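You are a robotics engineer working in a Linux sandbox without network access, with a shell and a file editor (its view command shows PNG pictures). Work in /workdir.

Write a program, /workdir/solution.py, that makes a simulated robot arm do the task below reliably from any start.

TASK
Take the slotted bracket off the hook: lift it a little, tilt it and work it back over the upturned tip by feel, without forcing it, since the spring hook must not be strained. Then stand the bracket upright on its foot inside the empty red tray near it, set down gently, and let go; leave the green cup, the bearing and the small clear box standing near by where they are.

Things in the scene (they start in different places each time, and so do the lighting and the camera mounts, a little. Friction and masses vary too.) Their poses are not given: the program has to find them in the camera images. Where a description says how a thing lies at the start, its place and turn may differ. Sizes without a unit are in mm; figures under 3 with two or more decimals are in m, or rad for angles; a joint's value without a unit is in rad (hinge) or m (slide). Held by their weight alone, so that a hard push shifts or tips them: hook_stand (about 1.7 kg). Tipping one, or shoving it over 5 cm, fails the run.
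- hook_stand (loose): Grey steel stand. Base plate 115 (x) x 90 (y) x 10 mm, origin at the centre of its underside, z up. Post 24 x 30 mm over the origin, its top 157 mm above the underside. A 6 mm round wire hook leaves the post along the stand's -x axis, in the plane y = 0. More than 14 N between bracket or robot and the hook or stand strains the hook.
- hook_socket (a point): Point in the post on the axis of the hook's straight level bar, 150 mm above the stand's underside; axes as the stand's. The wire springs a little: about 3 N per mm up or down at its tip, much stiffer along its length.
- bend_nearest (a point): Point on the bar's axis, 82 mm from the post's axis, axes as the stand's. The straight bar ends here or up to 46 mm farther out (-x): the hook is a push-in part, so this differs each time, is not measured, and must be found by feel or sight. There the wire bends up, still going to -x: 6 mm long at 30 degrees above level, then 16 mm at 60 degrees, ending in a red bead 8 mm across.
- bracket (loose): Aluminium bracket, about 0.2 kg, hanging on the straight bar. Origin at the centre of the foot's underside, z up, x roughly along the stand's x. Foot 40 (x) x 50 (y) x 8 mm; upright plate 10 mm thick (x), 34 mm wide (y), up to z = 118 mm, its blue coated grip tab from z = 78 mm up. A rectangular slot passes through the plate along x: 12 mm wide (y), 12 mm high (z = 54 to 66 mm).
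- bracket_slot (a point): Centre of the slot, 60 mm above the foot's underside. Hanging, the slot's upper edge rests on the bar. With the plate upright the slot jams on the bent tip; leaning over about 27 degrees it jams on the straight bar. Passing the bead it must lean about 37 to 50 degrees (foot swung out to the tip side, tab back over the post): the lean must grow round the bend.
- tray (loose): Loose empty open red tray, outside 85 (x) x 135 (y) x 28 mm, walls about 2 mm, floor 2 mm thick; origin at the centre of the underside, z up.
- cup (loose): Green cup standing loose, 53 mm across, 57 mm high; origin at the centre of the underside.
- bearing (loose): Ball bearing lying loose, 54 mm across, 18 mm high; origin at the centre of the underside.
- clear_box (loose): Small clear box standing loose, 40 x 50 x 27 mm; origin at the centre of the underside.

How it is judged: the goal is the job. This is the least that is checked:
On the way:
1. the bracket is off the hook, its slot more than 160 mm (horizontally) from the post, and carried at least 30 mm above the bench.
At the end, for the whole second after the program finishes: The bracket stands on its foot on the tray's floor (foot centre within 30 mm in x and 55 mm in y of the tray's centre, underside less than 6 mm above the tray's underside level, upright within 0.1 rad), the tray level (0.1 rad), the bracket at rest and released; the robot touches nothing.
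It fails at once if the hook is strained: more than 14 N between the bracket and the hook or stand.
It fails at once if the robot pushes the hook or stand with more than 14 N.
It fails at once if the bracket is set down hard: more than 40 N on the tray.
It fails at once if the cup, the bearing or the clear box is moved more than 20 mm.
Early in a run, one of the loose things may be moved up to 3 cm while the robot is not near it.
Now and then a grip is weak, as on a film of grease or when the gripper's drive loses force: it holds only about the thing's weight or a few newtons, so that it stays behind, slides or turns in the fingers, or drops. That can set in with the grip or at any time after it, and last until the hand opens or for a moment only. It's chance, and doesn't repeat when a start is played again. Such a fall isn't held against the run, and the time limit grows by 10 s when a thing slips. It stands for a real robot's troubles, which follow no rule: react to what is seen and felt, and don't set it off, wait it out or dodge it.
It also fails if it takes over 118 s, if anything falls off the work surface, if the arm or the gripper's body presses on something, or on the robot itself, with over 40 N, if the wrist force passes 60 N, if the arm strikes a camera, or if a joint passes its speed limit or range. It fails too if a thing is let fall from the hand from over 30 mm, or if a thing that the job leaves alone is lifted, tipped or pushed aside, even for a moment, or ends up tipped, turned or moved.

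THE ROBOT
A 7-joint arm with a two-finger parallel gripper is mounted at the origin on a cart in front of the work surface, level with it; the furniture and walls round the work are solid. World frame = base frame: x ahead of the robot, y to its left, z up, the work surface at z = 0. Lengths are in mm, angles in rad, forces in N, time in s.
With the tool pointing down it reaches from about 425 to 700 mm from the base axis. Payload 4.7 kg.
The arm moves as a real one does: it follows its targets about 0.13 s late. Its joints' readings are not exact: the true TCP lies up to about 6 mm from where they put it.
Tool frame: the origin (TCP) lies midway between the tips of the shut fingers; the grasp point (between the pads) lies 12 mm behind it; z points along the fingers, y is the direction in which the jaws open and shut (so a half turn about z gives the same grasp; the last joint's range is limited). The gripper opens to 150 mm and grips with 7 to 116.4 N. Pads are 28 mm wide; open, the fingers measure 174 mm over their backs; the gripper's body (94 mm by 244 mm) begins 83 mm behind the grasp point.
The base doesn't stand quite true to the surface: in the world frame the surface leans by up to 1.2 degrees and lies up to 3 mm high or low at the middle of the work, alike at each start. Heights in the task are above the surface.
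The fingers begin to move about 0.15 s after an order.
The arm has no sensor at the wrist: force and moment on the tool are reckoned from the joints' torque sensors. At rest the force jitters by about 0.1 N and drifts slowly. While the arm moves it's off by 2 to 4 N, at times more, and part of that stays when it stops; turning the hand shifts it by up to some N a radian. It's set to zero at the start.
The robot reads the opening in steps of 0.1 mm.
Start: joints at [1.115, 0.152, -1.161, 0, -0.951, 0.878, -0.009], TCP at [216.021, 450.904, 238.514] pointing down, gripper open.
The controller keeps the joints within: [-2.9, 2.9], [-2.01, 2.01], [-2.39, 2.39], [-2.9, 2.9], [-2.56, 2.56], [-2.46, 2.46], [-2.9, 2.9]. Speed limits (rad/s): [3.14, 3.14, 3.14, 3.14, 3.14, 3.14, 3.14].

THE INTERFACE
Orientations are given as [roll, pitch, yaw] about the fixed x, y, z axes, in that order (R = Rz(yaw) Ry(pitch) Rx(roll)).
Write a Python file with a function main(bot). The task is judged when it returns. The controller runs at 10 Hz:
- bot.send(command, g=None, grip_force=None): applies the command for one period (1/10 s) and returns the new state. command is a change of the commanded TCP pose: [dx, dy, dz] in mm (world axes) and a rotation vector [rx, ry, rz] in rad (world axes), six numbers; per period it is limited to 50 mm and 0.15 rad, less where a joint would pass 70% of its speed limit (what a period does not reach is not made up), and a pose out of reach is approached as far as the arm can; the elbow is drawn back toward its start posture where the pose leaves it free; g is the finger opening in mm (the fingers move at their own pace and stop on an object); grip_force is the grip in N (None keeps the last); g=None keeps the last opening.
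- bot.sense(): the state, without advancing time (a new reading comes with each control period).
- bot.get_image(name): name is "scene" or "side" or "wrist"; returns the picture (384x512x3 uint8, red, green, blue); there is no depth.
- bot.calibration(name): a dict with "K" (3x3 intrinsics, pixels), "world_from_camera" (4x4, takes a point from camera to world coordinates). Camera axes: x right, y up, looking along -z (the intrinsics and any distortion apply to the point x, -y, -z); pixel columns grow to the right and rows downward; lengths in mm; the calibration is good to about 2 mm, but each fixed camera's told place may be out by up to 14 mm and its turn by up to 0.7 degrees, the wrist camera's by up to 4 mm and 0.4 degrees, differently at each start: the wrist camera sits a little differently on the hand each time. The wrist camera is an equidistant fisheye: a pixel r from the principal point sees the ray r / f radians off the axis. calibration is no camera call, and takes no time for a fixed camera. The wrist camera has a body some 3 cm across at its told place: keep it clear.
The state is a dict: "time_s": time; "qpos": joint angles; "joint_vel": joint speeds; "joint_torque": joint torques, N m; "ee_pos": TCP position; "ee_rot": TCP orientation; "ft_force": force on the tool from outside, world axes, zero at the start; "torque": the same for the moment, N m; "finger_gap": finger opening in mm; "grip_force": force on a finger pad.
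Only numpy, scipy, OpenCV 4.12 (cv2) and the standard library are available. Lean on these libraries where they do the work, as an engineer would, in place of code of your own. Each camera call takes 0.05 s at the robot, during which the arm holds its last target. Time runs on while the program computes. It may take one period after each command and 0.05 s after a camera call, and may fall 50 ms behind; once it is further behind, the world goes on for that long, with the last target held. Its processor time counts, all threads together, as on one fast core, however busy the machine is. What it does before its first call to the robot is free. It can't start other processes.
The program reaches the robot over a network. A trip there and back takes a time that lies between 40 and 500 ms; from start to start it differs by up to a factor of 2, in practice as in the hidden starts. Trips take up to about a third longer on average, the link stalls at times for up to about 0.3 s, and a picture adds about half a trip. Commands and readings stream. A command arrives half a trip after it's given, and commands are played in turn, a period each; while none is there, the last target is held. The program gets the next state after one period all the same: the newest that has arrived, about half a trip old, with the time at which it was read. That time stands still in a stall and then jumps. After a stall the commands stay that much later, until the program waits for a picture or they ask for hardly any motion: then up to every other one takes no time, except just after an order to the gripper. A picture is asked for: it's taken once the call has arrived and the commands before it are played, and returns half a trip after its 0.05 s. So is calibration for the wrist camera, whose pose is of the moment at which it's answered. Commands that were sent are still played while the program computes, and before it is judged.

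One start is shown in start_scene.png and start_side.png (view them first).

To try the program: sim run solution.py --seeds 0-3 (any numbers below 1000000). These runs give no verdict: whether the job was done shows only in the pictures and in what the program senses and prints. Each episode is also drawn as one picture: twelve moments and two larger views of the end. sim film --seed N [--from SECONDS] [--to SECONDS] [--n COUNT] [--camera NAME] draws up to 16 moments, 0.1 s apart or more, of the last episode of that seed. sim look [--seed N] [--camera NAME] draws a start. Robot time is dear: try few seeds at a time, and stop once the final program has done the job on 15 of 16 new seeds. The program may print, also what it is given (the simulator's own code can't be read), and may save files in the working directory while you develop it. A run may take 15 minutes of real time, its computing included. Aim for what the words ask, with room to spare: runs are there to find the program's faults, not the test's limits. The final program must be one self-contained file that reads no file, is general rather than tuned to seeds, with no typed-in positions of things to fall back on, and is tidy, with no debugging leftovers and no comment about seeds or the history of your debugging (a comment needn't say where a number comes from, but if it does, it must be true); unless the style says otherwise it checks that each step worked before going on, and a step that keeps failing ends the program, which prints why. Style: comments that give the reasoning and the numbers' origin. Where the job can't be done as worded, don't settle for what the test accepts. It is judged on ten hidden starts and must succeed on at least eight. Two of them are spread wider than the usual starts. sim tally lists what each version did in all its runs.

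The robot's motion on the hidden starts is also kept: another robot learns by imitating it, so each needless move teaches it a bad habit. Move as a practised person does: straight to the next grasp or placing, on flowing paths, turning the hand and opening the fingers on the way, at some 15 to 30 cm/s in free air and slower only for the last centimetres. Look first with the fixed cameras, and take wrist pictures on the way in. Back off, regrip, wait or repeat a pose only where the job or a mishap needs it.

```bash
cd /workdir; ls -la; sim --help; nproc; python3 -c "import numpy,scipy,cv2;print(numpy.__version__,scipy.__version__,cv2.__version__)"
```

View /workdir/start_scene.png

View /workdir/start_side.png

```text
total 528
drwxr-xr-x  3 agent agent   4096 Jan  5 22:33 .
drwxr-xr-x 23 root  root    4096 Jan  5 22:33 ..
drwxr-xr-x  2 agent agent   4096 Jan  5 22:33 pics
-rw-r--r--  1 agent agent 239750 Jan  1  1970 start_scene.png
-rw-r--r--  1 agent agent 285414 Jan  1  1970 start_side.png
usage: sim [-h] {run,look,film,tally} ...

positional arguments:
  {run,look,film,tally}

options:
  -h, --help            show this help message and exit
4
2.3.5 1.16.1 4.12.0
```

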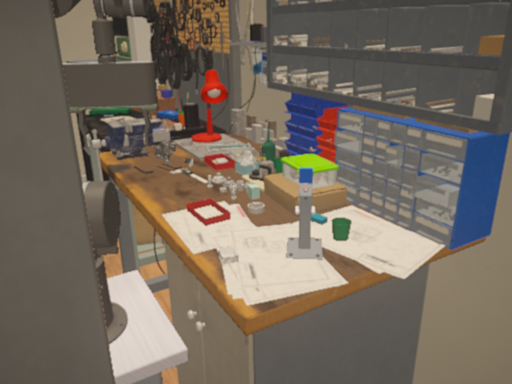

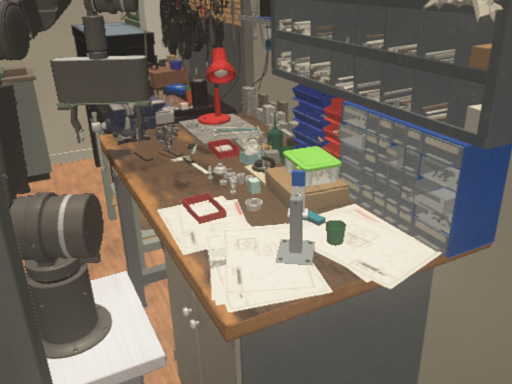

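```bash
cd /workdir; for c in run look film tally; do sim $c --help; done; ls pics
cat > probe0.py <<'E'
import numpy as np, cv2, pickle, time, os
def main(bot):
    s=bot.sense(); print(s)
    d={'s':s}
    for n in ['scene','side','wrist']:
        d[n]=bot.get_image(n); d[n+'_c']=bot.calibration(n); print(n,d[n+'_c'],bot.sense()['time_s'])
    os.makedirs('d0',exist_ok=True)
    pickle.dump(d,open('d0/%d.pkl'%(int(d['scene'].sum())),'wb'))
    print('id',int(d['scene'].sum()))
E
sim run probe0.py --seeds 0-1
```

```text
usage: sim run [-h] [--seeds SEEDS] [--film] program

positional arguments:
  program

options:
  -h, --help     show this help message and exit
  --seeds SEEDS
  --film
usage: sim look [-h] [--seed SEED] [--camera CAMERA]

options:
  -h, --help       show this help message and exit
  --seed SEED
  --camera CAMERA
usage: sim film [-h] [--seed SEED] [--from START] [--to STOP] [--n N]
                [--camera CAMERA]

options:
  -h, --help       show this help message and exit
  --seed SEED
  --from START
  --to STOP
  --n N
  --camera CAMERA
usage: sim tally [-h] [program]

positional arguments:
  program

options:
  -h, --help  show this help message and exit
seed 0: ran (2.68 s)
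  peaks (forces smoothed over 0.04 s; joint_speed as a share of its limit): {'wrist_N': 0.16, 'joint_speed': 0.0}
  printed:
    {'time_s': 0.0, 'qpos': array([ 1.10927608,  0.15830534, -1.16092509,  0.00443695, -0.95604399,
            0.87757862, -0.00930368]), 'joint_vel': array([-0.00605946, -0.00100014, -0.00034681, -0.00212203,  0.00117564,
            0.00439107,  0.00077897]), 'joint_torque': array([ 3.17171678e-01, -2.83967665e+01,  3.46059941e+01, -8.20456634e-01,
            2.75402625e+00, -1.74155132e-03,  4.39527346e-02]), 'ee_pos': array([215.82708687, 448.73037787, 234.62816558]), 'ee_rot': array([ 3.13719054, -0.01121744, -2.02185956]), 'ft_force': array([0., 0., 0.]), 'torque': array([-0.00292986, -0.00189514, -0.00440697]), 'grip_force': 0.0, 'finger_gap': 149.985}
    scene {'K': array([[435.71953699,   0.        , 253.25325224],
           [  0.        , 435.71953699, 188.79926498],
           [  0.        ,   0.        ,   1.        ]]), 'world_from_camera': array([[ 8.60293654e-01,  1.95622996e-01, -4.70772210e-01,
            -5.33227430e+01],
           [-5.09281195e-01,  2.88179014e-01, -8.10916469e-01,
            -7.69057144e+02],
           [-2.29672375e-02,  9.37381726e-01,  3.47545690e-01,
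             5.35568465e+02],
           [ 0.00000000e+00,  0.00000000e+00,  0.00000000e+00,
             1.00000000e+00]])} 0.2667
    side {'K': array([[491.76454818,   0.        , 259.11874318],
           [  0.        , 491.76454818, 180.74253696],
           [  0.        ,   0.        ,   1.        ]]), 'world_from_camera': array([[ 8.93281484e-01,  1.98244767e-01, -4.03419389e-01,
            -3.00530622e+01],
           [-4.49232660e-01,  3.62920905e-01, -8.16381304e-01,
            -8.91630180e+02],
           [-1.54339913e-02,  9.10487468e-01,  4.13248549e-01,
             6.65980329e+02],
           [ 0.00000000e+00,  0.00000000e+00,  0.00000000e+00,
             1.00000000e+00]])} 0.675
    wrist {'K': array([[297.31863964,   0.        , 261.4454006 ],
           [  0.        , 297.31863964, 189.42694801],
           [  0.        ,   0.        ,   1.        ]]), 'world_from_camera': array([[ 9.00159110e-01,  4.23312795e-01,  1.02566341e-01,
             2.63034362e+02],
           [-4.35542372e-01,  8.76998538e-01,  2.02919703e-01,
             5.05347896e+02],
           [-4.05202454e-03, -2.27332007e-01,  9.73808883e-01,
             4.36125540e+02],
           [ 0.00000000e+00,  0.00000000e+00,  0.00000000e+00,
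             1.00000000e+00]])} 1.2583
    id 60356062
seed 1: ran (2.93 s)
  peaks (forces smoothed over 0.04 s; joint_speed as a share of its limit): {'wrist_N': 0.16, 'joint_speed': 0.0}
  printed:
    {'time_s': 0.0, 'qpos': array([ 1.10928056,  0.15830945, -1.16093134,  0.00443248, -0.95604272,
            0.87759049, -0.00931255]), 'joint_vel': array([-0.00562443,  0.00010469,  0.00532905,  0.0004516 ,  0.00154907,
            0.0021329 ,  0.00163128]), 'joint_torque': array([ 3.23607514e-01, -2.83488778e+01,  3.46290159e+01, -7.63450449e-01,
            2.79668493e+00,  1.66510788e-02,  4.32029258e-02]), 'ee_pos': array([215.82421239, 448.72515659, 234.62350865]), 'ee_rot': array([ 3.13719456, -0.01123842, -2.02184732]), 'ft_force': array([0., 0., 0.]), 'torque': array([ 0.00434885, -0.00994996,  0.0029438 ]), 'grip_force': 0.0, 'finger_gap': 149.985}
    scene {'K': array([[435.71953699,   0.        , 253.25325224],
           [  0.        , 435.71953699, 188.79926498],
           [  0.        ,   0.        ,   1.        ]]), 'world_from_camera': array([[ 8.62092537e-01,  1.69349310e-01, -4.77616237e-01,
            -3.36451629e+01],
           [-5.06662032e-01,  3.05697987e-01, -8.06127983e-01,
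            -7.48383444e+02],
           [ 9.48910470e-03,  9.36946931e-01,  3.49342818e-01,
             5.30556657e+02],
           [ 0.00000000e+00,  0.00000000e+00,  0.00000000e+00,
             1.00000000e+00]])} 0.3
    side {'K': array([[491.76454818,   0.        , 259.11874318],
           [  0.        , 491.76454818, 180.74253696],
           [  0.        ,   0.        ,   1.        ]]), 'world_from_camera': array([[ 8.97409036e-01,  1.95946777e-01, -3.95299738e-01,
            -1.24681849e+01],
           [-4.41198891e-01,  4.00079887e-01, -8.03292987e-01,
            -8.87238135e+02],
           [ 7.48803018e-04,  8.95288191e-01,  4.45486806e-01,
             6.90264489e+02],
           [ 0.00000000e+00,  0.00000000e+00,  0.00000000e+00,
             1.00000000e+00]])} 0.7583
    wrist {'K': array([[297.31863964,   0.        , 261.4454006 ],
           [  0.        , 297.31863964, 189.42694801],
           [  0.        ,   0.        ,   1.        ]]), 'world_from_camera': array([[ 9.00161168e-01,  4.23308113e-01,  1.02567602e-01,
             2.63031624e+02],
           [-4.35538105e-01,  8.77000275e-01,  2.02921357e-01,
             5.05349329e+02],
           [-4.05355807e-03, -2.27334025e-01,  9.73808405e-01,
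             4.36122283e+02],
           [ 0.00000000e+00,  0.00000000e+00,  0.00000000e+00,
             1.00000000e+00]])} 1.5167
    id 65288991
2 run
```

```bash
cd /workdir; sim run probe0.py --seeds 2-11 | grep -E "^seed| id"; ls pics d0; sim look --seed 3; sim look --seed 3 --camera wrist; ls pics
```

```text
seed 2: ran (2.84 s)
    id 60616631
seed 3: ran (2.48 s)
    id 57506324
seed 4: ran (3.03 s)
    id 56149573
seed 5: ran (2.59 s)
    id 53456423
seed 6: ran (2.7 s)
    id 56932029
seed 7: ran (2.39 s)
    id 54863501
seed 8: ran (2.58 s)
    id 53556685
seed 9: ran (3.03 s)
    id 55191241
seed 10: ran (2.96 s)
    id 68873745
seed 11: ran (2.77 s)
    id 59425650
d0:
53456423.pkl
53556685.pkl
54863501.pkl
55191241.pkl
56149573.pkl
56932029.pkl
57506324.pkl
59425650.pkl
60356062.pkl
60616631.pkl
65288991.pkl
68873745.pkl

pics:
picture: /workdir/pics/look_1.png
picture: /workdir/pics/look_2.png
look_1.png
look_2.png
```

```bash
cd /workdir; i=0; for id in 60356062 65288991 60616631 57506324 56149573 53456423 56932029 54863501 53556685 55191241 68873745 59425650; do mv d0/$id.pkl d0/s$i.pkl; i=$((i+1)); done
cat > m.py <<'E'
import pickle,cv2,numpy as np
D=[pickle.load(open(f'd0/s{i}.pkl','rb')) for i in range(12)]
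for n in ['scene','side']:
    t=[cv2.resize(d[n][120:320,140:420,::-1],None,fx=2,fy=2,interpolation=cv2.INTER_CUBIC) for d in D]
    cv2.imwrite(f'pics/m_{n}.png',np.vstack([np.hstack(t[i:i+3]) for i in range(0,12,3)]))
E
python3 m.py
```

View /workdir/pics/m_scene.png

View /workdir/pics/m_side.png

View /workdir/pics/look_1.png

View /workdir/pics/look_2.png

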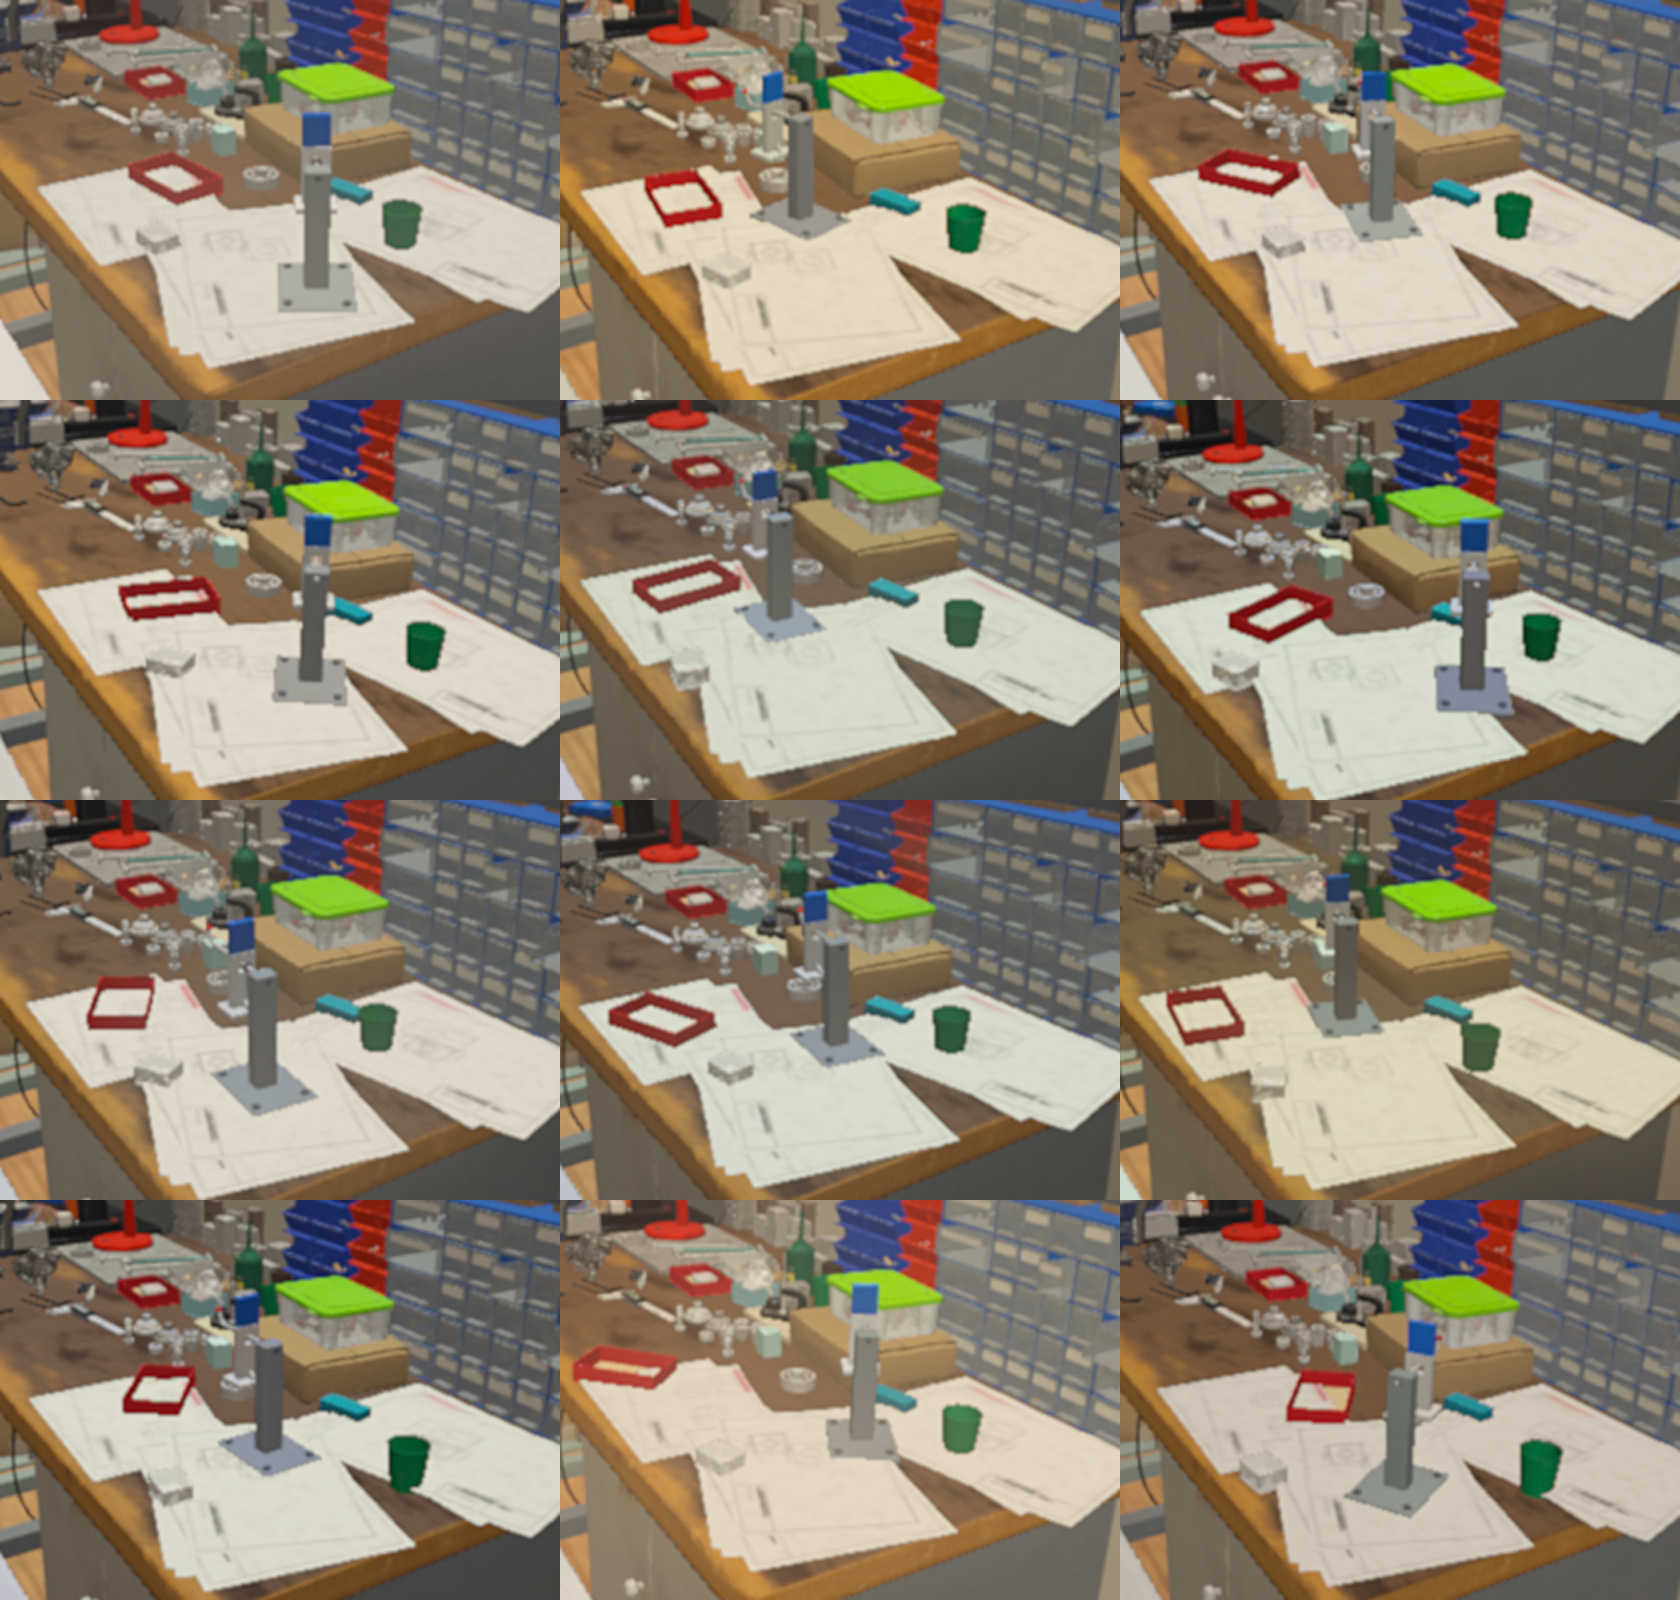

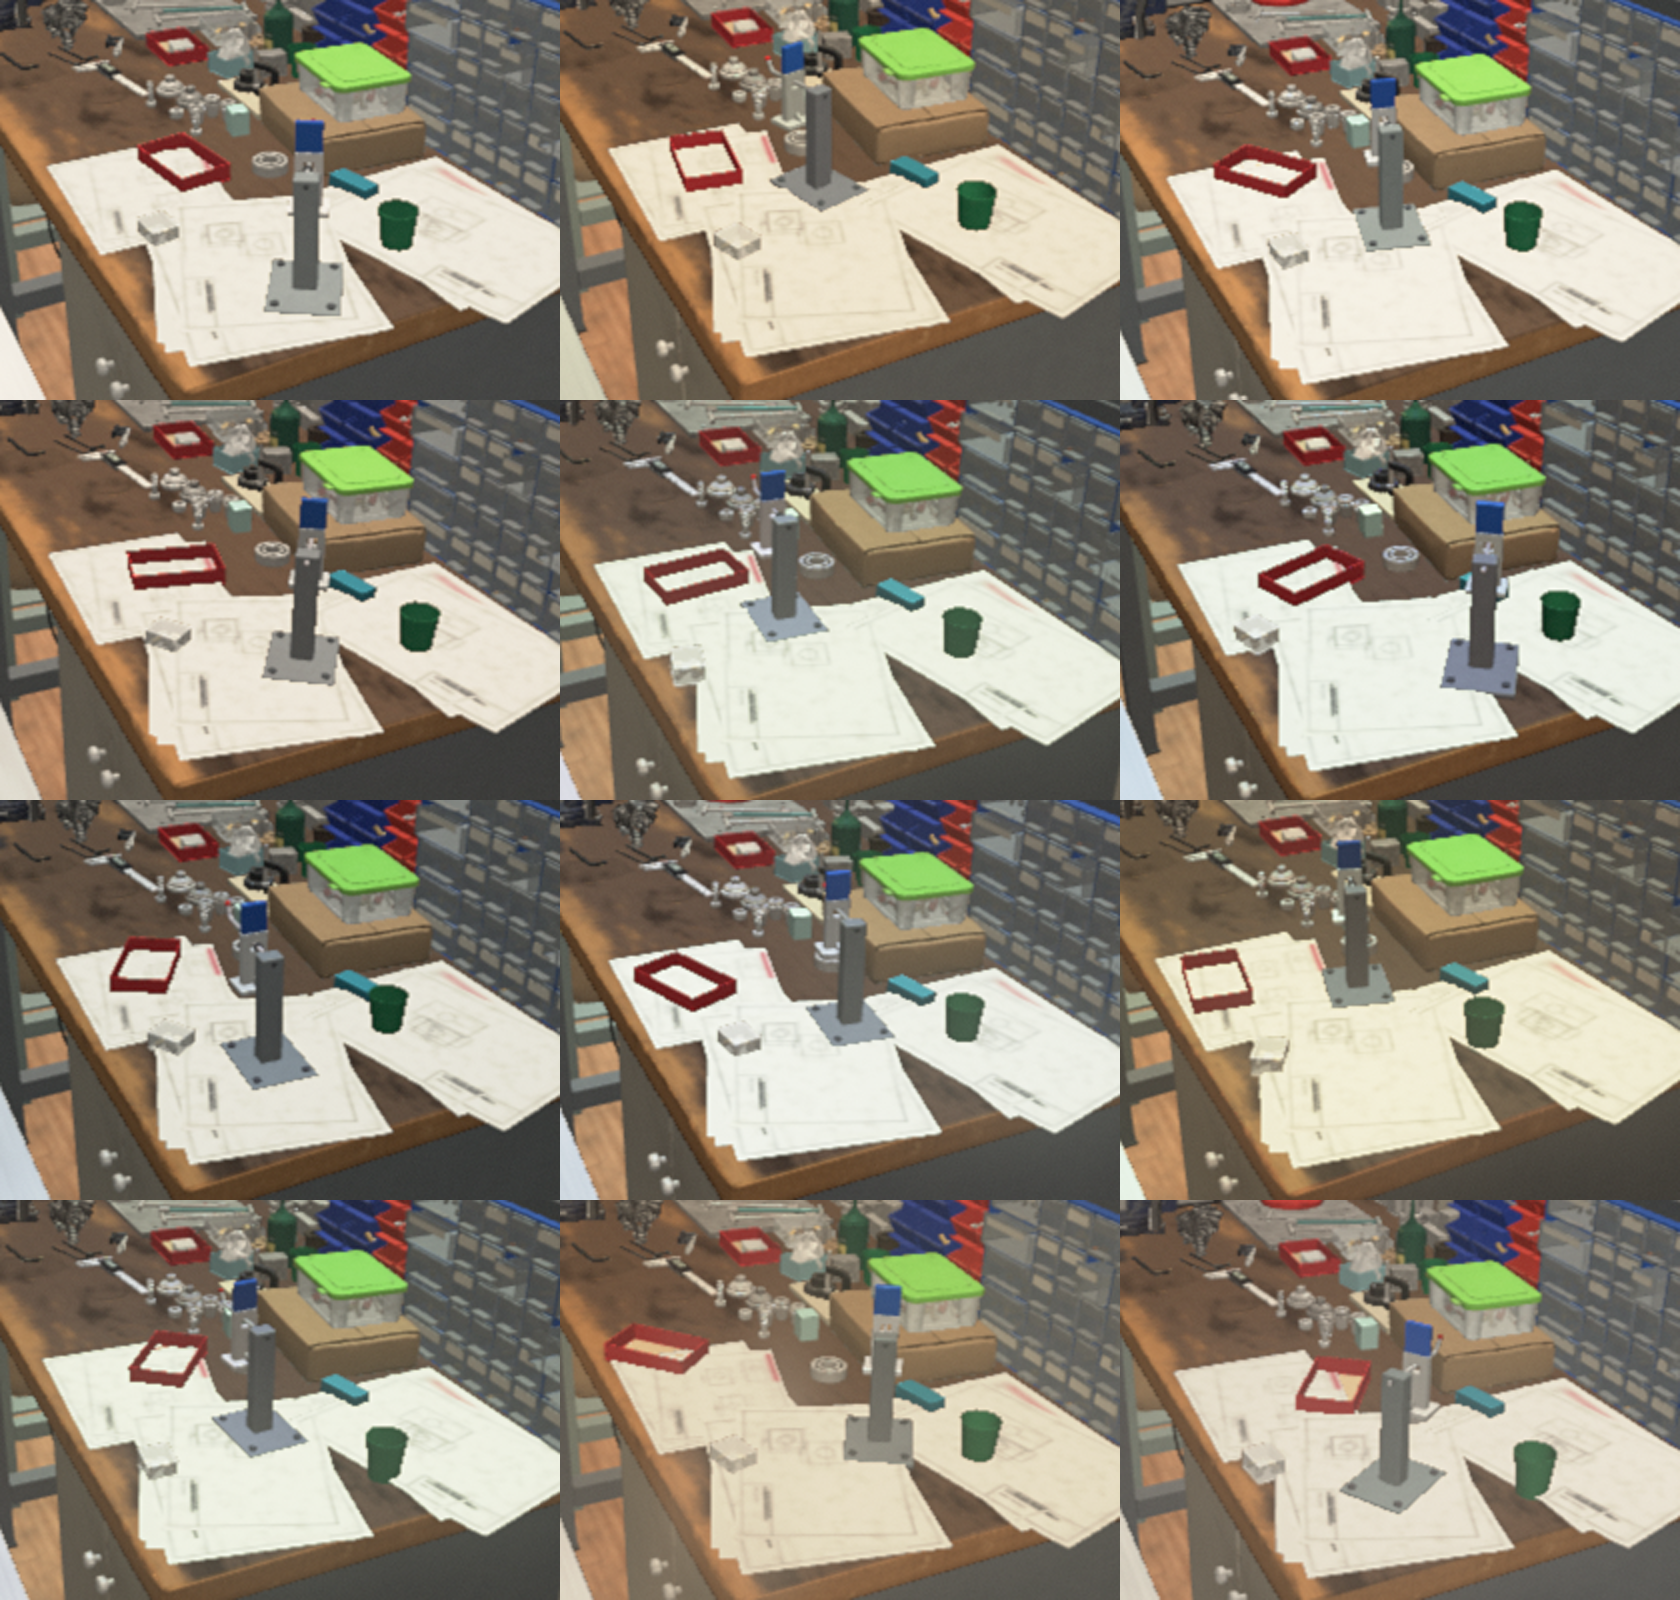

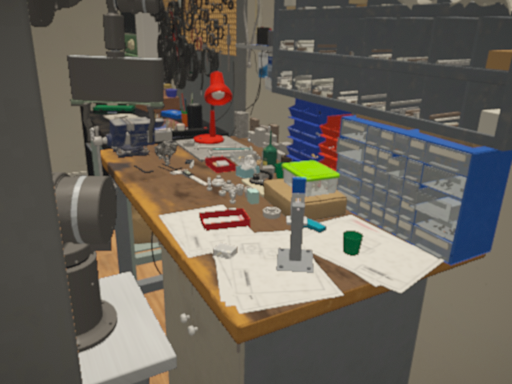

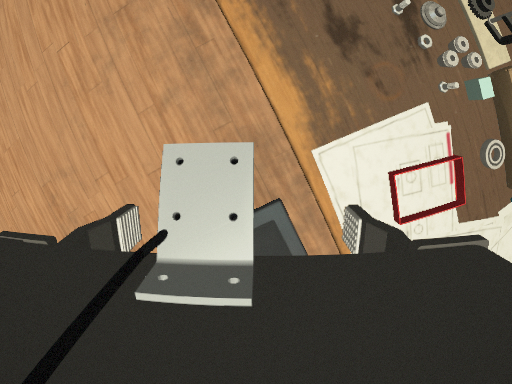

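```bash
cd /workdir; cat > m.py <<'E'
import pickle,cv2,numpy as np
from scipy.spatial.transform import Rotation as Ro
np.set_printoptions(precision=3,suppress=True)
D=[pickle.load(open(f'd0/s{i}.pkl','rb')) for i in range(12)]
t=[d['wrist'][:,:,::-1] for d in D]
cv2.imwrite(f'pics/m.png',np.vstack([np.hstack(t[i:i+3]) for i in range(0,9,3)]))
for i,d in enumerate(D):
    s=d['s'];T=np.eye(4);T[:3,:3]=Ro.from_euler('xyz',s['ee_rot']).as_matrix();T[:3,3]=s['ee_pos']
    X=np.linalg.inv(T)@d['wrist_c']['world_from_camera']
    if i<3:print(X, d['wrist_c']['K'].ravel())
def bp(d,n,u,v,z):
    c=d[n+'_c'];K=c['K'];T=c['world_from_camera']
    r=T[:3,:3]@np.array([(u-K[0,2])/K[0,0],-(v-K[1,2])/K[1,1],-1]);return T[:3,3]+r*(z-T[2,3])/r[2]
tab=[(309,135),(793,57),(1383,92),(313,513),(772,485),(1489,517),(254,915),(838,884),(1349,853),(244,1294),(887,1300),(1419,1337)]
post=[(306,177),(819,91),(1390,128),(311,556),(785,516),(1486,560),(269,955),(852,922),(1355,889),(261,1329),(884,1343),(1396,1371)]
tray=[(184,160),(706,160),(1265,170),(176,566),(696,576),(1310,575),(146,965),(685,980),(1217,981),(168,1358),(656,1348),(1334,1385)]
for i,d in enumerate(D):
    f=lambda p,z:bp(d,'side',140+(p[0]%560)/2,120+(p[1]%400)/2,z)
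    a,b=f(tab[i],185),f(post[i],157)
    print(i,a,b,np.degrees(np.arctan2(*(a-b)[1::-1])).round(),np.linalg.norm((a-b)[:2]).round(),f(tray[i],14))
d=D[0]
for nm,u,v,z in [('drawer corner',456,255,0),('drawer far',345,190,0),('box',298,211,0),('box',348,200,0),('bench corner',226,325,0),('bench',110,150,0),('bench',490,243,0),('tray2',224,149,14),('teal',314,217,10)]:print(nm,bp(d,'side',u,v,z))
E
python3 m.py
```

View /workdir/pics/m.png

```text
[[  -0.      -0.976   -0.216  -69.269]
 [  -1.       0.       0.     -16.914]
 [  -0.       0.216   -0.976 -202.364]
 [   0.       0.       0.       1.   ]] [297.319   0.    261.445   0.    297.319 189.427   0.      0.      1.   ]
[[  -0.      -0.976   -0.216  -69.27 ]
 [  -1.       0.       0.     -16.913]
 [  -0.       0.216   -0.976 -202.366]
 [   0.       0.       0.       1.   ]] [297.319   0.    261.445   0.    297.319 189.427   0.      0.      1.   ]
[[  -0.      -0.976   -0.216  -69.275]
 [  -1.       0.       0.     -16.915]
 [  -0.       0.216   -0.976 -202.363]
 [   0.       0.       0.       1.   ]] [297.319   0.    261.445   0.    297.319 189.427   0.      0.      1.   ]
0 [493.851 -13.802 185.   ] [465.889 -55.601 157.   ] 56.0 50.0 [474.002 311.691  14.   ]
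1 [514.451 199.437 185.   ] [524.111 142.19  157.   ] 100.0 58.0 [414.531 279.232  14.   ]
2 [560.021 206.24  185.   ] [542.823 152.111 157.   ] 72.0 57.0 [448.357 378.527  14.   ]
3 [541.265  41.599 185.   ] [511.445 -10.475 157.   ] 60.0 60.0 [458.61  269.322  14.   ]
4 [485.548 195.09  185.   ] [486.069 154.759 157.   ] 91.0 40.0 [414.134 296.151  14.   ]
5 [597.408  40.061 185.   ] [562.8   -12.105 157.   ] 56.0 63.0 [460.033 298.977  14.   ]
6 [487.164 112.084 185.   ] [479.591  54.204 157.   ] 83.0 58.0 [428.889 347.252  14.   ]
7 [547.06  178.653 185.   ] [536.618 115.341 157.   ] 81.0 64.0 [371.855 303.916  14.   ]
8 [544.576 236.249 185.   ] [525.775 180.684 157.   ] 71.0 59.0 [356.18  274.279  14.   ]
9 [490.532 147.379 185.   ] [491.231  96.472 157.   ] 91.0 51.0 [455.953 333.439  14.   ]
10 [586.305 136.759 185.   ] [550.212  76.279 157.   ] 59.0 70.0 [370.759 447.245  14.   ]
11 [517.795  64.754 185.   ] [475.802  41.326 157.   ] 29.0 48.0 [505.237 289.332  14.   ]
drawer corner [ 844.246 -195.977    0.   ]
drawer far [824.465 232.622   0.   ]
box [623.696 182.077   0.   ]
box [791.352 171.383   0.   ]
bench corner [ 249.463 -165.967    0.   ]
bench [244.447 955.449   0.   ]
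bench [ 961.545 -196.115    0.   ]
tray2 [620.169 717.008  14.   ]
teal [634.626 114.571  10.   ]
```

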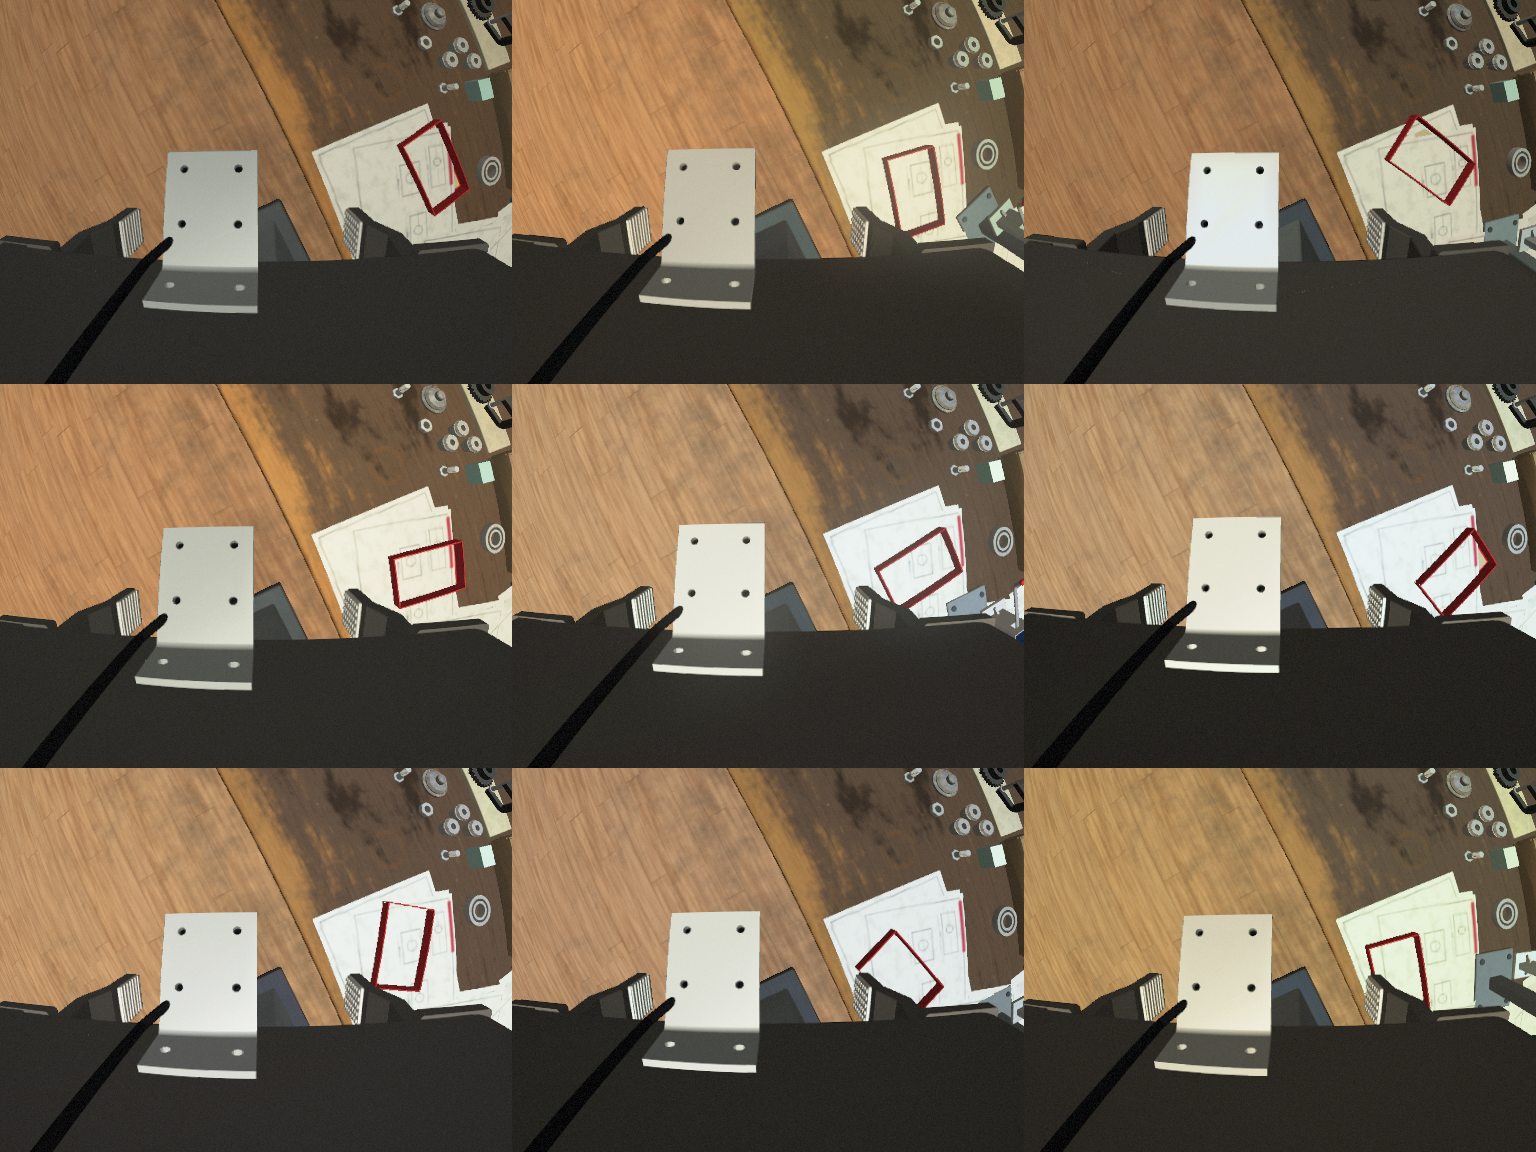

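```bash
cd /workdir; mkdir -p parts; cat > parts/a_geom.py <<'E'
import itertools

import cv2
import numpy as np
from scipy import ndimage
from scipy.interpolate import CubicSpline, PchipInterpolator
from scipy.optimize import least_squares
from scipy.spatial.transform import Rotation, Slerp

UP = np.array([0.0, 0.0, 1.0])

# ---------------------------------------------------------------------------
# The things, from the task's description (mm). A box is (low corner, high corner).
# ---------------------------------------------------------------------------
STAND_BOXES = np.array([[[-57.5, -45, 0], [57.5, 45, 10]],     # base plate
                        [[-12, -15, 10], [12, 15, 157]]])      # post
BRACKET_BOXES = np.array([[[-20., -25, 0], [20, 25, 8]],       # foot
                          [[-5, -17, 8], [5, 17, 78]],         # plate
                          [[-5, -17, 78], [5, 17, 118]]])      # blue tab
BAR_Z = 150.0
SLOT_Z = 60.0
TAB_Z = 98.0
TOP_Z = 118.0
SLOT_PLAY = 3.0
HANG_Z = BAR_Z - SLOT_PLAY - SLOT_Z
BEND_RANGE = (82.0, 128.0)
BEAD_OUT = 6 * np.cos(np.radians(30)) + 16 * np.cos(np.radians(60))
BEAD_UP = 6 * np.sin(np.radians(30)) + 16 * np.sin(np.radians(60))
TRAY_HALF = np.array([42.5, 67.5])
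TRAY_HEIGHT = 28.0


class Failure(Exception):
    """A step did not work and cannot be made to."""


def pose(position=(0, 0, 0), rotation=np.eye(3)):
    matrix = np.eye(4)
    matrix[:3, :3] = rotation
    matrix[:3, 3] = position
    return matrix


def turn(rotvec):
    return Rotation.from_rotvec(rotvec).as_matrix()


def rotvec_of(rotation):
    return Rotation.from_matrix(rotation).as_rotvec()


def apply(frame, points):
    return np.asarray(points, float) @ frame[:3, :3].T + frame[:3, 3]


def unit(vectors):
    return vectors / (np.linalg.norm(vectors, axis=-1, keepdims=True) + 1e-12)


class View:
    """A picture with the camera model that goes with it."""

    def __init__(self, image, intrinsics, camera, fisheye):
        self.image = image.astype(np.float32)
        self.focal = np.diag(intrinsics)[:2]
        self.centre = intrinsics[:2, 2]
        self.camera = camera
        self.fisheye = fisheye
        red, green, blue = cv2.split(self.image)
        # Colours as ratios, so that the lighting matters little; 0 = not at all, 1 = surely.
        self.blue = np.clip(((blue - np.maximum(red, green)) / (blue + 15) - 0.15) / 0.12, 0, 1)
        self.red = np.clip(((red - np.maximum(green, blue)) / (red + 15)
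                            - np.abs(green - blue) / (red + 15) - 0.25) / 0.15, 0, 1)

    @property
    def eye(self):
        return self.camera[:3, 3]

    def project(self, points):
        local = (np.asarray(points) - self.eye) @ self.camera[:3, :3] * [1, -1, -1]
        across, depth = local[..., :2], local[..., 2:]
        if self.fisheye:
            radius = np.linalg.norm(across, axis=-1, keepdims=True) + 1e-9
            return self.centre + self.focal * across * np.arctan2(radius, depth) / radius
        return self.centre + self.focal * across / np.maximum(depth, 1.0)

    def ray(self, pixel):
        across = (np.asarray(pixel) - self.centre) / self.focal
        if self.fisheye:
            across = unit(across) * np.tan(np.linalg.norm(across))
        return unit(self.camera[:3, :3] @ [across[0], -across[1], -1.0])

    def at_height(self, pixel, height):
        ray = self.ray(pixel)
        return self.eye + ray * (height - self.eye[2]) / ray[2]

    def inside(self, pixels, margin=2):
        size = np.array(self.image.shape[1::-1])
        return np.all((pixels >= margin) & (pixels <= size - 1 - margin), axis=-1)


def sample(picture, pixels):
    """Bilinear look-up of an array of pixels of any shape."""
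    grid = pixels.reshape(-1, pixels.shape[-2], 2).astype(np.float32)
    values = cv2.remap(picture, grid, None, cv2.INTER_LINEAR, borderMode=cv2.BORDER_REPLICATE)
    return values.reshape(pixels.shape[:-1] + picture.shape[2:])


def box_edges(boxes, spacing):
    """Points along all edges of the boxes, and the edges' directions there."""
    points, directions = [], []
    for box, axis, sides in itertools.product(boxes, range(3), itertools.product((0, 1), repeat=2)):
        length = box[1, axis] - box[0, axis]
        count = max(1, round(length / spacing))
        line = np.zeros((count, 3))
        line[:, axis] = box[0, axis] + (np.arange(count) + 0.5) * length / count
        for side, other in zip(sides, ((axis + 1) % 3, (axis + 2) % 3)):
            line[:, other] = box[side, other]
        points.append(line)
        directions.append(np.tile(np.eye(3)[axis], (count, 1)))
    return np.vstack(points), np.vstack(directions)


def hidden_by(boxes, points, eye):
    """Which points the boxes hide from the eye (slab test; all in the boxes' frame)."""
    sight = eye - points + 1e-9
    low = (boxes[:, None, 0] + 0.1 - points) / sight
    high = (boxes[:, None, 1] - 0.1 - points) / sight
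    enter, leave = np.minimum(low, high).max(-1), np.maximum(low, high).min(-1)
    return np.any((leave > enter) & (leave > 0), axis=0)


def edge_score(view, points, directions, blur=0.8):
    """Mean over the last axis of how well the picture's edges run along the model's, 0 to 1."""
    if not hasattr(view, 'tensor'):
        view.tensor = {}
    if blur not in view.tensor:
        smooth = cv2.GaussianBlur(view.image, (0, 0), blur)
        gx, gy = (cv2.Sobel(smooth, -1, *order, scale=1 / 8) for order in ((1, 0), (0, 1)))
        xx, yy, xy = (gx * gx).mean(-1), (gy * gy).mean(-1), (gx * gy).mean(-1)
        view.tensor[blur] = np.dstack([xx - yy, 2 * xy]) / (xx + yy + (8 / blur) ** 2)[..., None]
    pixels = view.project(points)
    along = unit(view.project(points + directions) - pixels)
    found = sample(view.tensor[blur], pixels)
    agreement = (found[..., 0] * (along[..., 1] ** 2 - along[..., 0] ** 2)
                 - found[..., 1] * 2 * along[..., 0] * along[..., 1])
    return (agreement * view.inside(pixels)).mean(-1)


def reachable_grid(step, height):
    x, y = np.meshgrid(np.arange(250, 800, step), np.arange(-600, 600, step))
    near = (np.hypot(x, y) > 350) & (np.hypot(x, y) < 780)
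    return np.c_[x[near], y[near], np.full(near.sum(), height)]


def find_tab(views):
    """Per fixed camera, the pixel of the hanging bracket's blue tab."""
    grid = reachable_grid(5, HANG_Z + TAB_Z)
    inner = np.array(list(itertools.product((-11, 0, 11), (-14, 0, 14))))
    outer = np.array([(s * 26, z) for s in (-1, 1) for z in (-14, 0, 14)]
                     + [(y, z) for y in (-10, 0, 10) for z in (-40, -29, 30)])
    peaks = []
    for view in views:
        across = unit(np.cross(grid - view.eye, UP))[:, None]
        filled, around = (sample(view.blue, view.project(grid[:, None] + across * patch[:, :1] + UP * patch[:, 1:])).mean(-1)
                          for patch in (inner, outer))
        score = filled - around
        best = np.argsort(-score)[:150]
        peaks.append((grid[best], score[best]))
    (first, first_score), (second, second_score) = peaks
    apart = np.linalg.norm(first[:, None] - second, axis=-1)
    joint = first_score[:, None] + second_score - (apart / 200) ** 2
    i, j = np.unravel_index(joint.argmax(), joint.shape)
    return [first[i], second[j]], joint.max()


def search_stand(view, tab, yaws, hangs, lifts, blur=0.8):
    """Edge scores of the stand for each yaw, tab-to-post distance and error in height; and the tab's places."""
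    ray = tab - view.eye
    tabs = tab + np.outer(lifts, ray / ray[2])
    points, directions = box_edges(STAND_BOXES, 12)
    scores = []
    for yaw in yaws:
        rotation = turn(yaw * UP)
        origins = tabs - (HANG_Z + TAB_Z) * UP + hangs[:, None, None] * rotation[:, 0]
        seen = ~hidden_by(STAND_BOXES, points, (view.eye - origins.mean((0, 1))) @ rotation)
        scores.append(edge_score(view, origins[:, :, None] + points[seen] @ rotation.T, directions[seen] @ rotation.T, blur))
    return np.array(scores), tabs


def rough_stand(views):
    tabs, score = find_tab(views)
    yaws, hangs = np.radians(np.arange(0, 360, 4)), np.arange(28, 104, 4.)
    total = sum(search_stand(view, tab, yaws, hangs, np.arange(-30, 31, 10.))[0].max(-1) for view, tab in zip(views, tabs))
    i, j = np.unravel_index(total.argmax(), total.shape)
    return tabs, yaws[i], hangs[j], score, total
E
cat > t1.py <<'E'
import pickle,time,sys
exec(open('parts/a_geom.py').read())
np.set_printoptions(precision=2,suppress=True,linewidth=200)
for i in range(12):
    d=pickle.load(open(f'd0/s{i}.pkl','rb'))
    t=time.process_time()
    V=[View(d[n],d[n+'_c']['K'],d[n+'_c']['world_from_camera'],False) for n in('scene','side')]
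    tabs,yaw,h,s,tot=rough_stand(V)
    m=tot.max(1);k=m.argmax();m2=np.roll(m,-k)[5:-4]
    print(i,*tabs,round(np.degrees(yaw)-180),h,round(s,2),m.max().round(2),m2.max().round(2),(m2.argmax()+5)*4,round(time.process_time()-t,2))
E
python3 t1.py
```

```text
0 [520.  10. 185.] [495.  -5. 185.] 56 44.0 1.98 0.95 0.68 180 0.48
1 [520. 225. 185.] [515. 205. 185.] 100 64.0 1.88 0.78 0.49 20 0.43
2 [550. 200. 185.] [555. 200. 185.] 76 44.0 2.0 0.59 0.34 184 0.43
3 [530.  50. 185.] [540.  40. 185.] 56 56.0 2.0 0.89 0.39 180 0.4
4 [490. 220. 185.] [490. 205. 185.] 84 52.0 1.99 0.61 0.31 20 0.43
5 [590.  25. 185.] [595.  35. 185.] 56 60.0 2.0 1.09 0.38 184 0.4
6 [480. 120. 185.] [485. 115. 185.] 84 68.0 2.0 0.91 0.43 20 0.4
7 [555. 170. 185.] [545. 175. 185.] 80 72.0 2.0 0.8 0.4 20 0.42
8 [550. 240. 185.] [545. 240. 185.] 72 68.0 1.85 0.81 0.3 276 0.43
9 [510. 175. 185.] [490. 150. 185.] 92 56.0 1.95 0.8 0.4 20 0.42
10 [610. 145. 185.] [590. 145. 185.] 60 68.0 1.99 0.85 0.33 76 0.42
11 [485.  25. 185.] [515.  60. 185.] 32 52.0 1.95 0.88 0.39 340 0.43
```

```bash
cd /workdir; cat > p1.py <<'E'
import pickle,os
def main(bot):
    log=[];pics=[]
    def P(s): return pose(s['ee_pos'],Rotation.from_euler('xyz',s['ee_rot']).as_matrix())
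    cmd=[P(bot.sense())]
    def snap(n,tag):
        s0=bot.sense();im=bot.get_image(n);s=bot.sense();c=bot.calibration(n)
        pics.append(dict(n=n,tag=tag,im=im,s=s,s0=s0,s2=bot.sense(),c=c,cmd=cmd[0]));return View(im,c['K'],c['world_from_camera'],n=='wrist')
    def step(T,g=None):
        s=bot.send(np.r_[T[:3,3]-cmd[0][:3,3],rotvec_of(T[:3,:3]@cmd[0][:3,:3].T)],g);cmd[0]=T;log.append((T,s))
    def move(T,dur,g=None,hold=4):
        A=cmd[0];rv=rotvec_of(T[:3,:3]@A[:3,:3].T);n=round(dur*10)
        for k in range(1,n+1):
            u=k/n;u=u**3*(10-15*u+6*u*u)
            step(pose(A[:3,3]+u*(T[:3,3]-A[:3,3]),turn(u*rv)@A[:3,:3]),g)
        for k in range(hold):step(T)
    V=[snap('scene','0'),snap('side','0')];snap('wrist','0')
    tabs,yaw,h,_,_=rough_stand(V)
    S=pose(np.mean(tabs,0),turn(yaw*UP));G=np.array([[0,-1,0],[-1,0,0],[0,0,-1.]])
    move(S@pose([0,-150,80],turn([.4,0,0])@G),2.5,50);snap('wrist','1')
    move(S@pose([0,-110,50],turn([.6,0,0])@G),1,50);snap('wrist','1b')
    move(S@pose([0,-90,45],G),1.5,50);snap('wrist','2')
    move(S@pose([0,0,60],G),1.2,10);snap('wrist','3');snap('scene','3');snap('side','3')
    for k in range(1,31): step(S@pose([-k*1.5,0,60],G))
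    for k in range(8): step(cmd[0])
    for k in range(1,61): step(S@pose([-45-k*.2,0,20+k*.5],turn([0,.8*k/60,0]))@pose([0,0,40],G))
    for k in range(8): step(cmd[0])
    snap('wrist','4');snap('scene','4');snap('side','4')
    os.makedirs('d1',exist_ok=True);i=int(pics[0]['im'].sum());print('id',i)
    pickle.dump(dict(log=log,pics=pics,S=S),open(f'd1/{i}.pkl','wb'))
E
cat parts/a_geom.py p1.py > probe1.py; sim run probe1.py --seeds 0-2; ls d1
```

```text
seed 0: ran (26.62 s, 0.4 s of it while the program computed)
  peaks (forces smoothed over 0.04 s; joint_speed as a share of its limit): {'wrist_N': 2.63, 'joint_speed': 0.29}
  printed:
    id 60356062
seed 1: ran (27.06 s, 0.4 s of it while the program computed)
  peaks (forces smoothed over 0.04 s; joint_speed as a share of its limit): {'wrist_N': 2.02, 'joint_speed': 0.26}
  printed:
    id 65288991
seed 2: ran (27.48 s, 0.42 s of it while the program computed)
  peaks (forces smoothed over 0.04 s; joint_speed as a share of its limit): {'wrist_N': 1.96, 'joint_speed': 0.26}
  printed:
    id 60616631
seed 0 drawn, picture: /workdir/pics/film_15_0.png
seed 1 drawn, picture: /workdir/pics/film_15_1.png
seed 2 drawn, picture: /workdir/pics/film_15_2.png
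3 run
60356062.pkl
60616631.pkl
65288991.pkl
```

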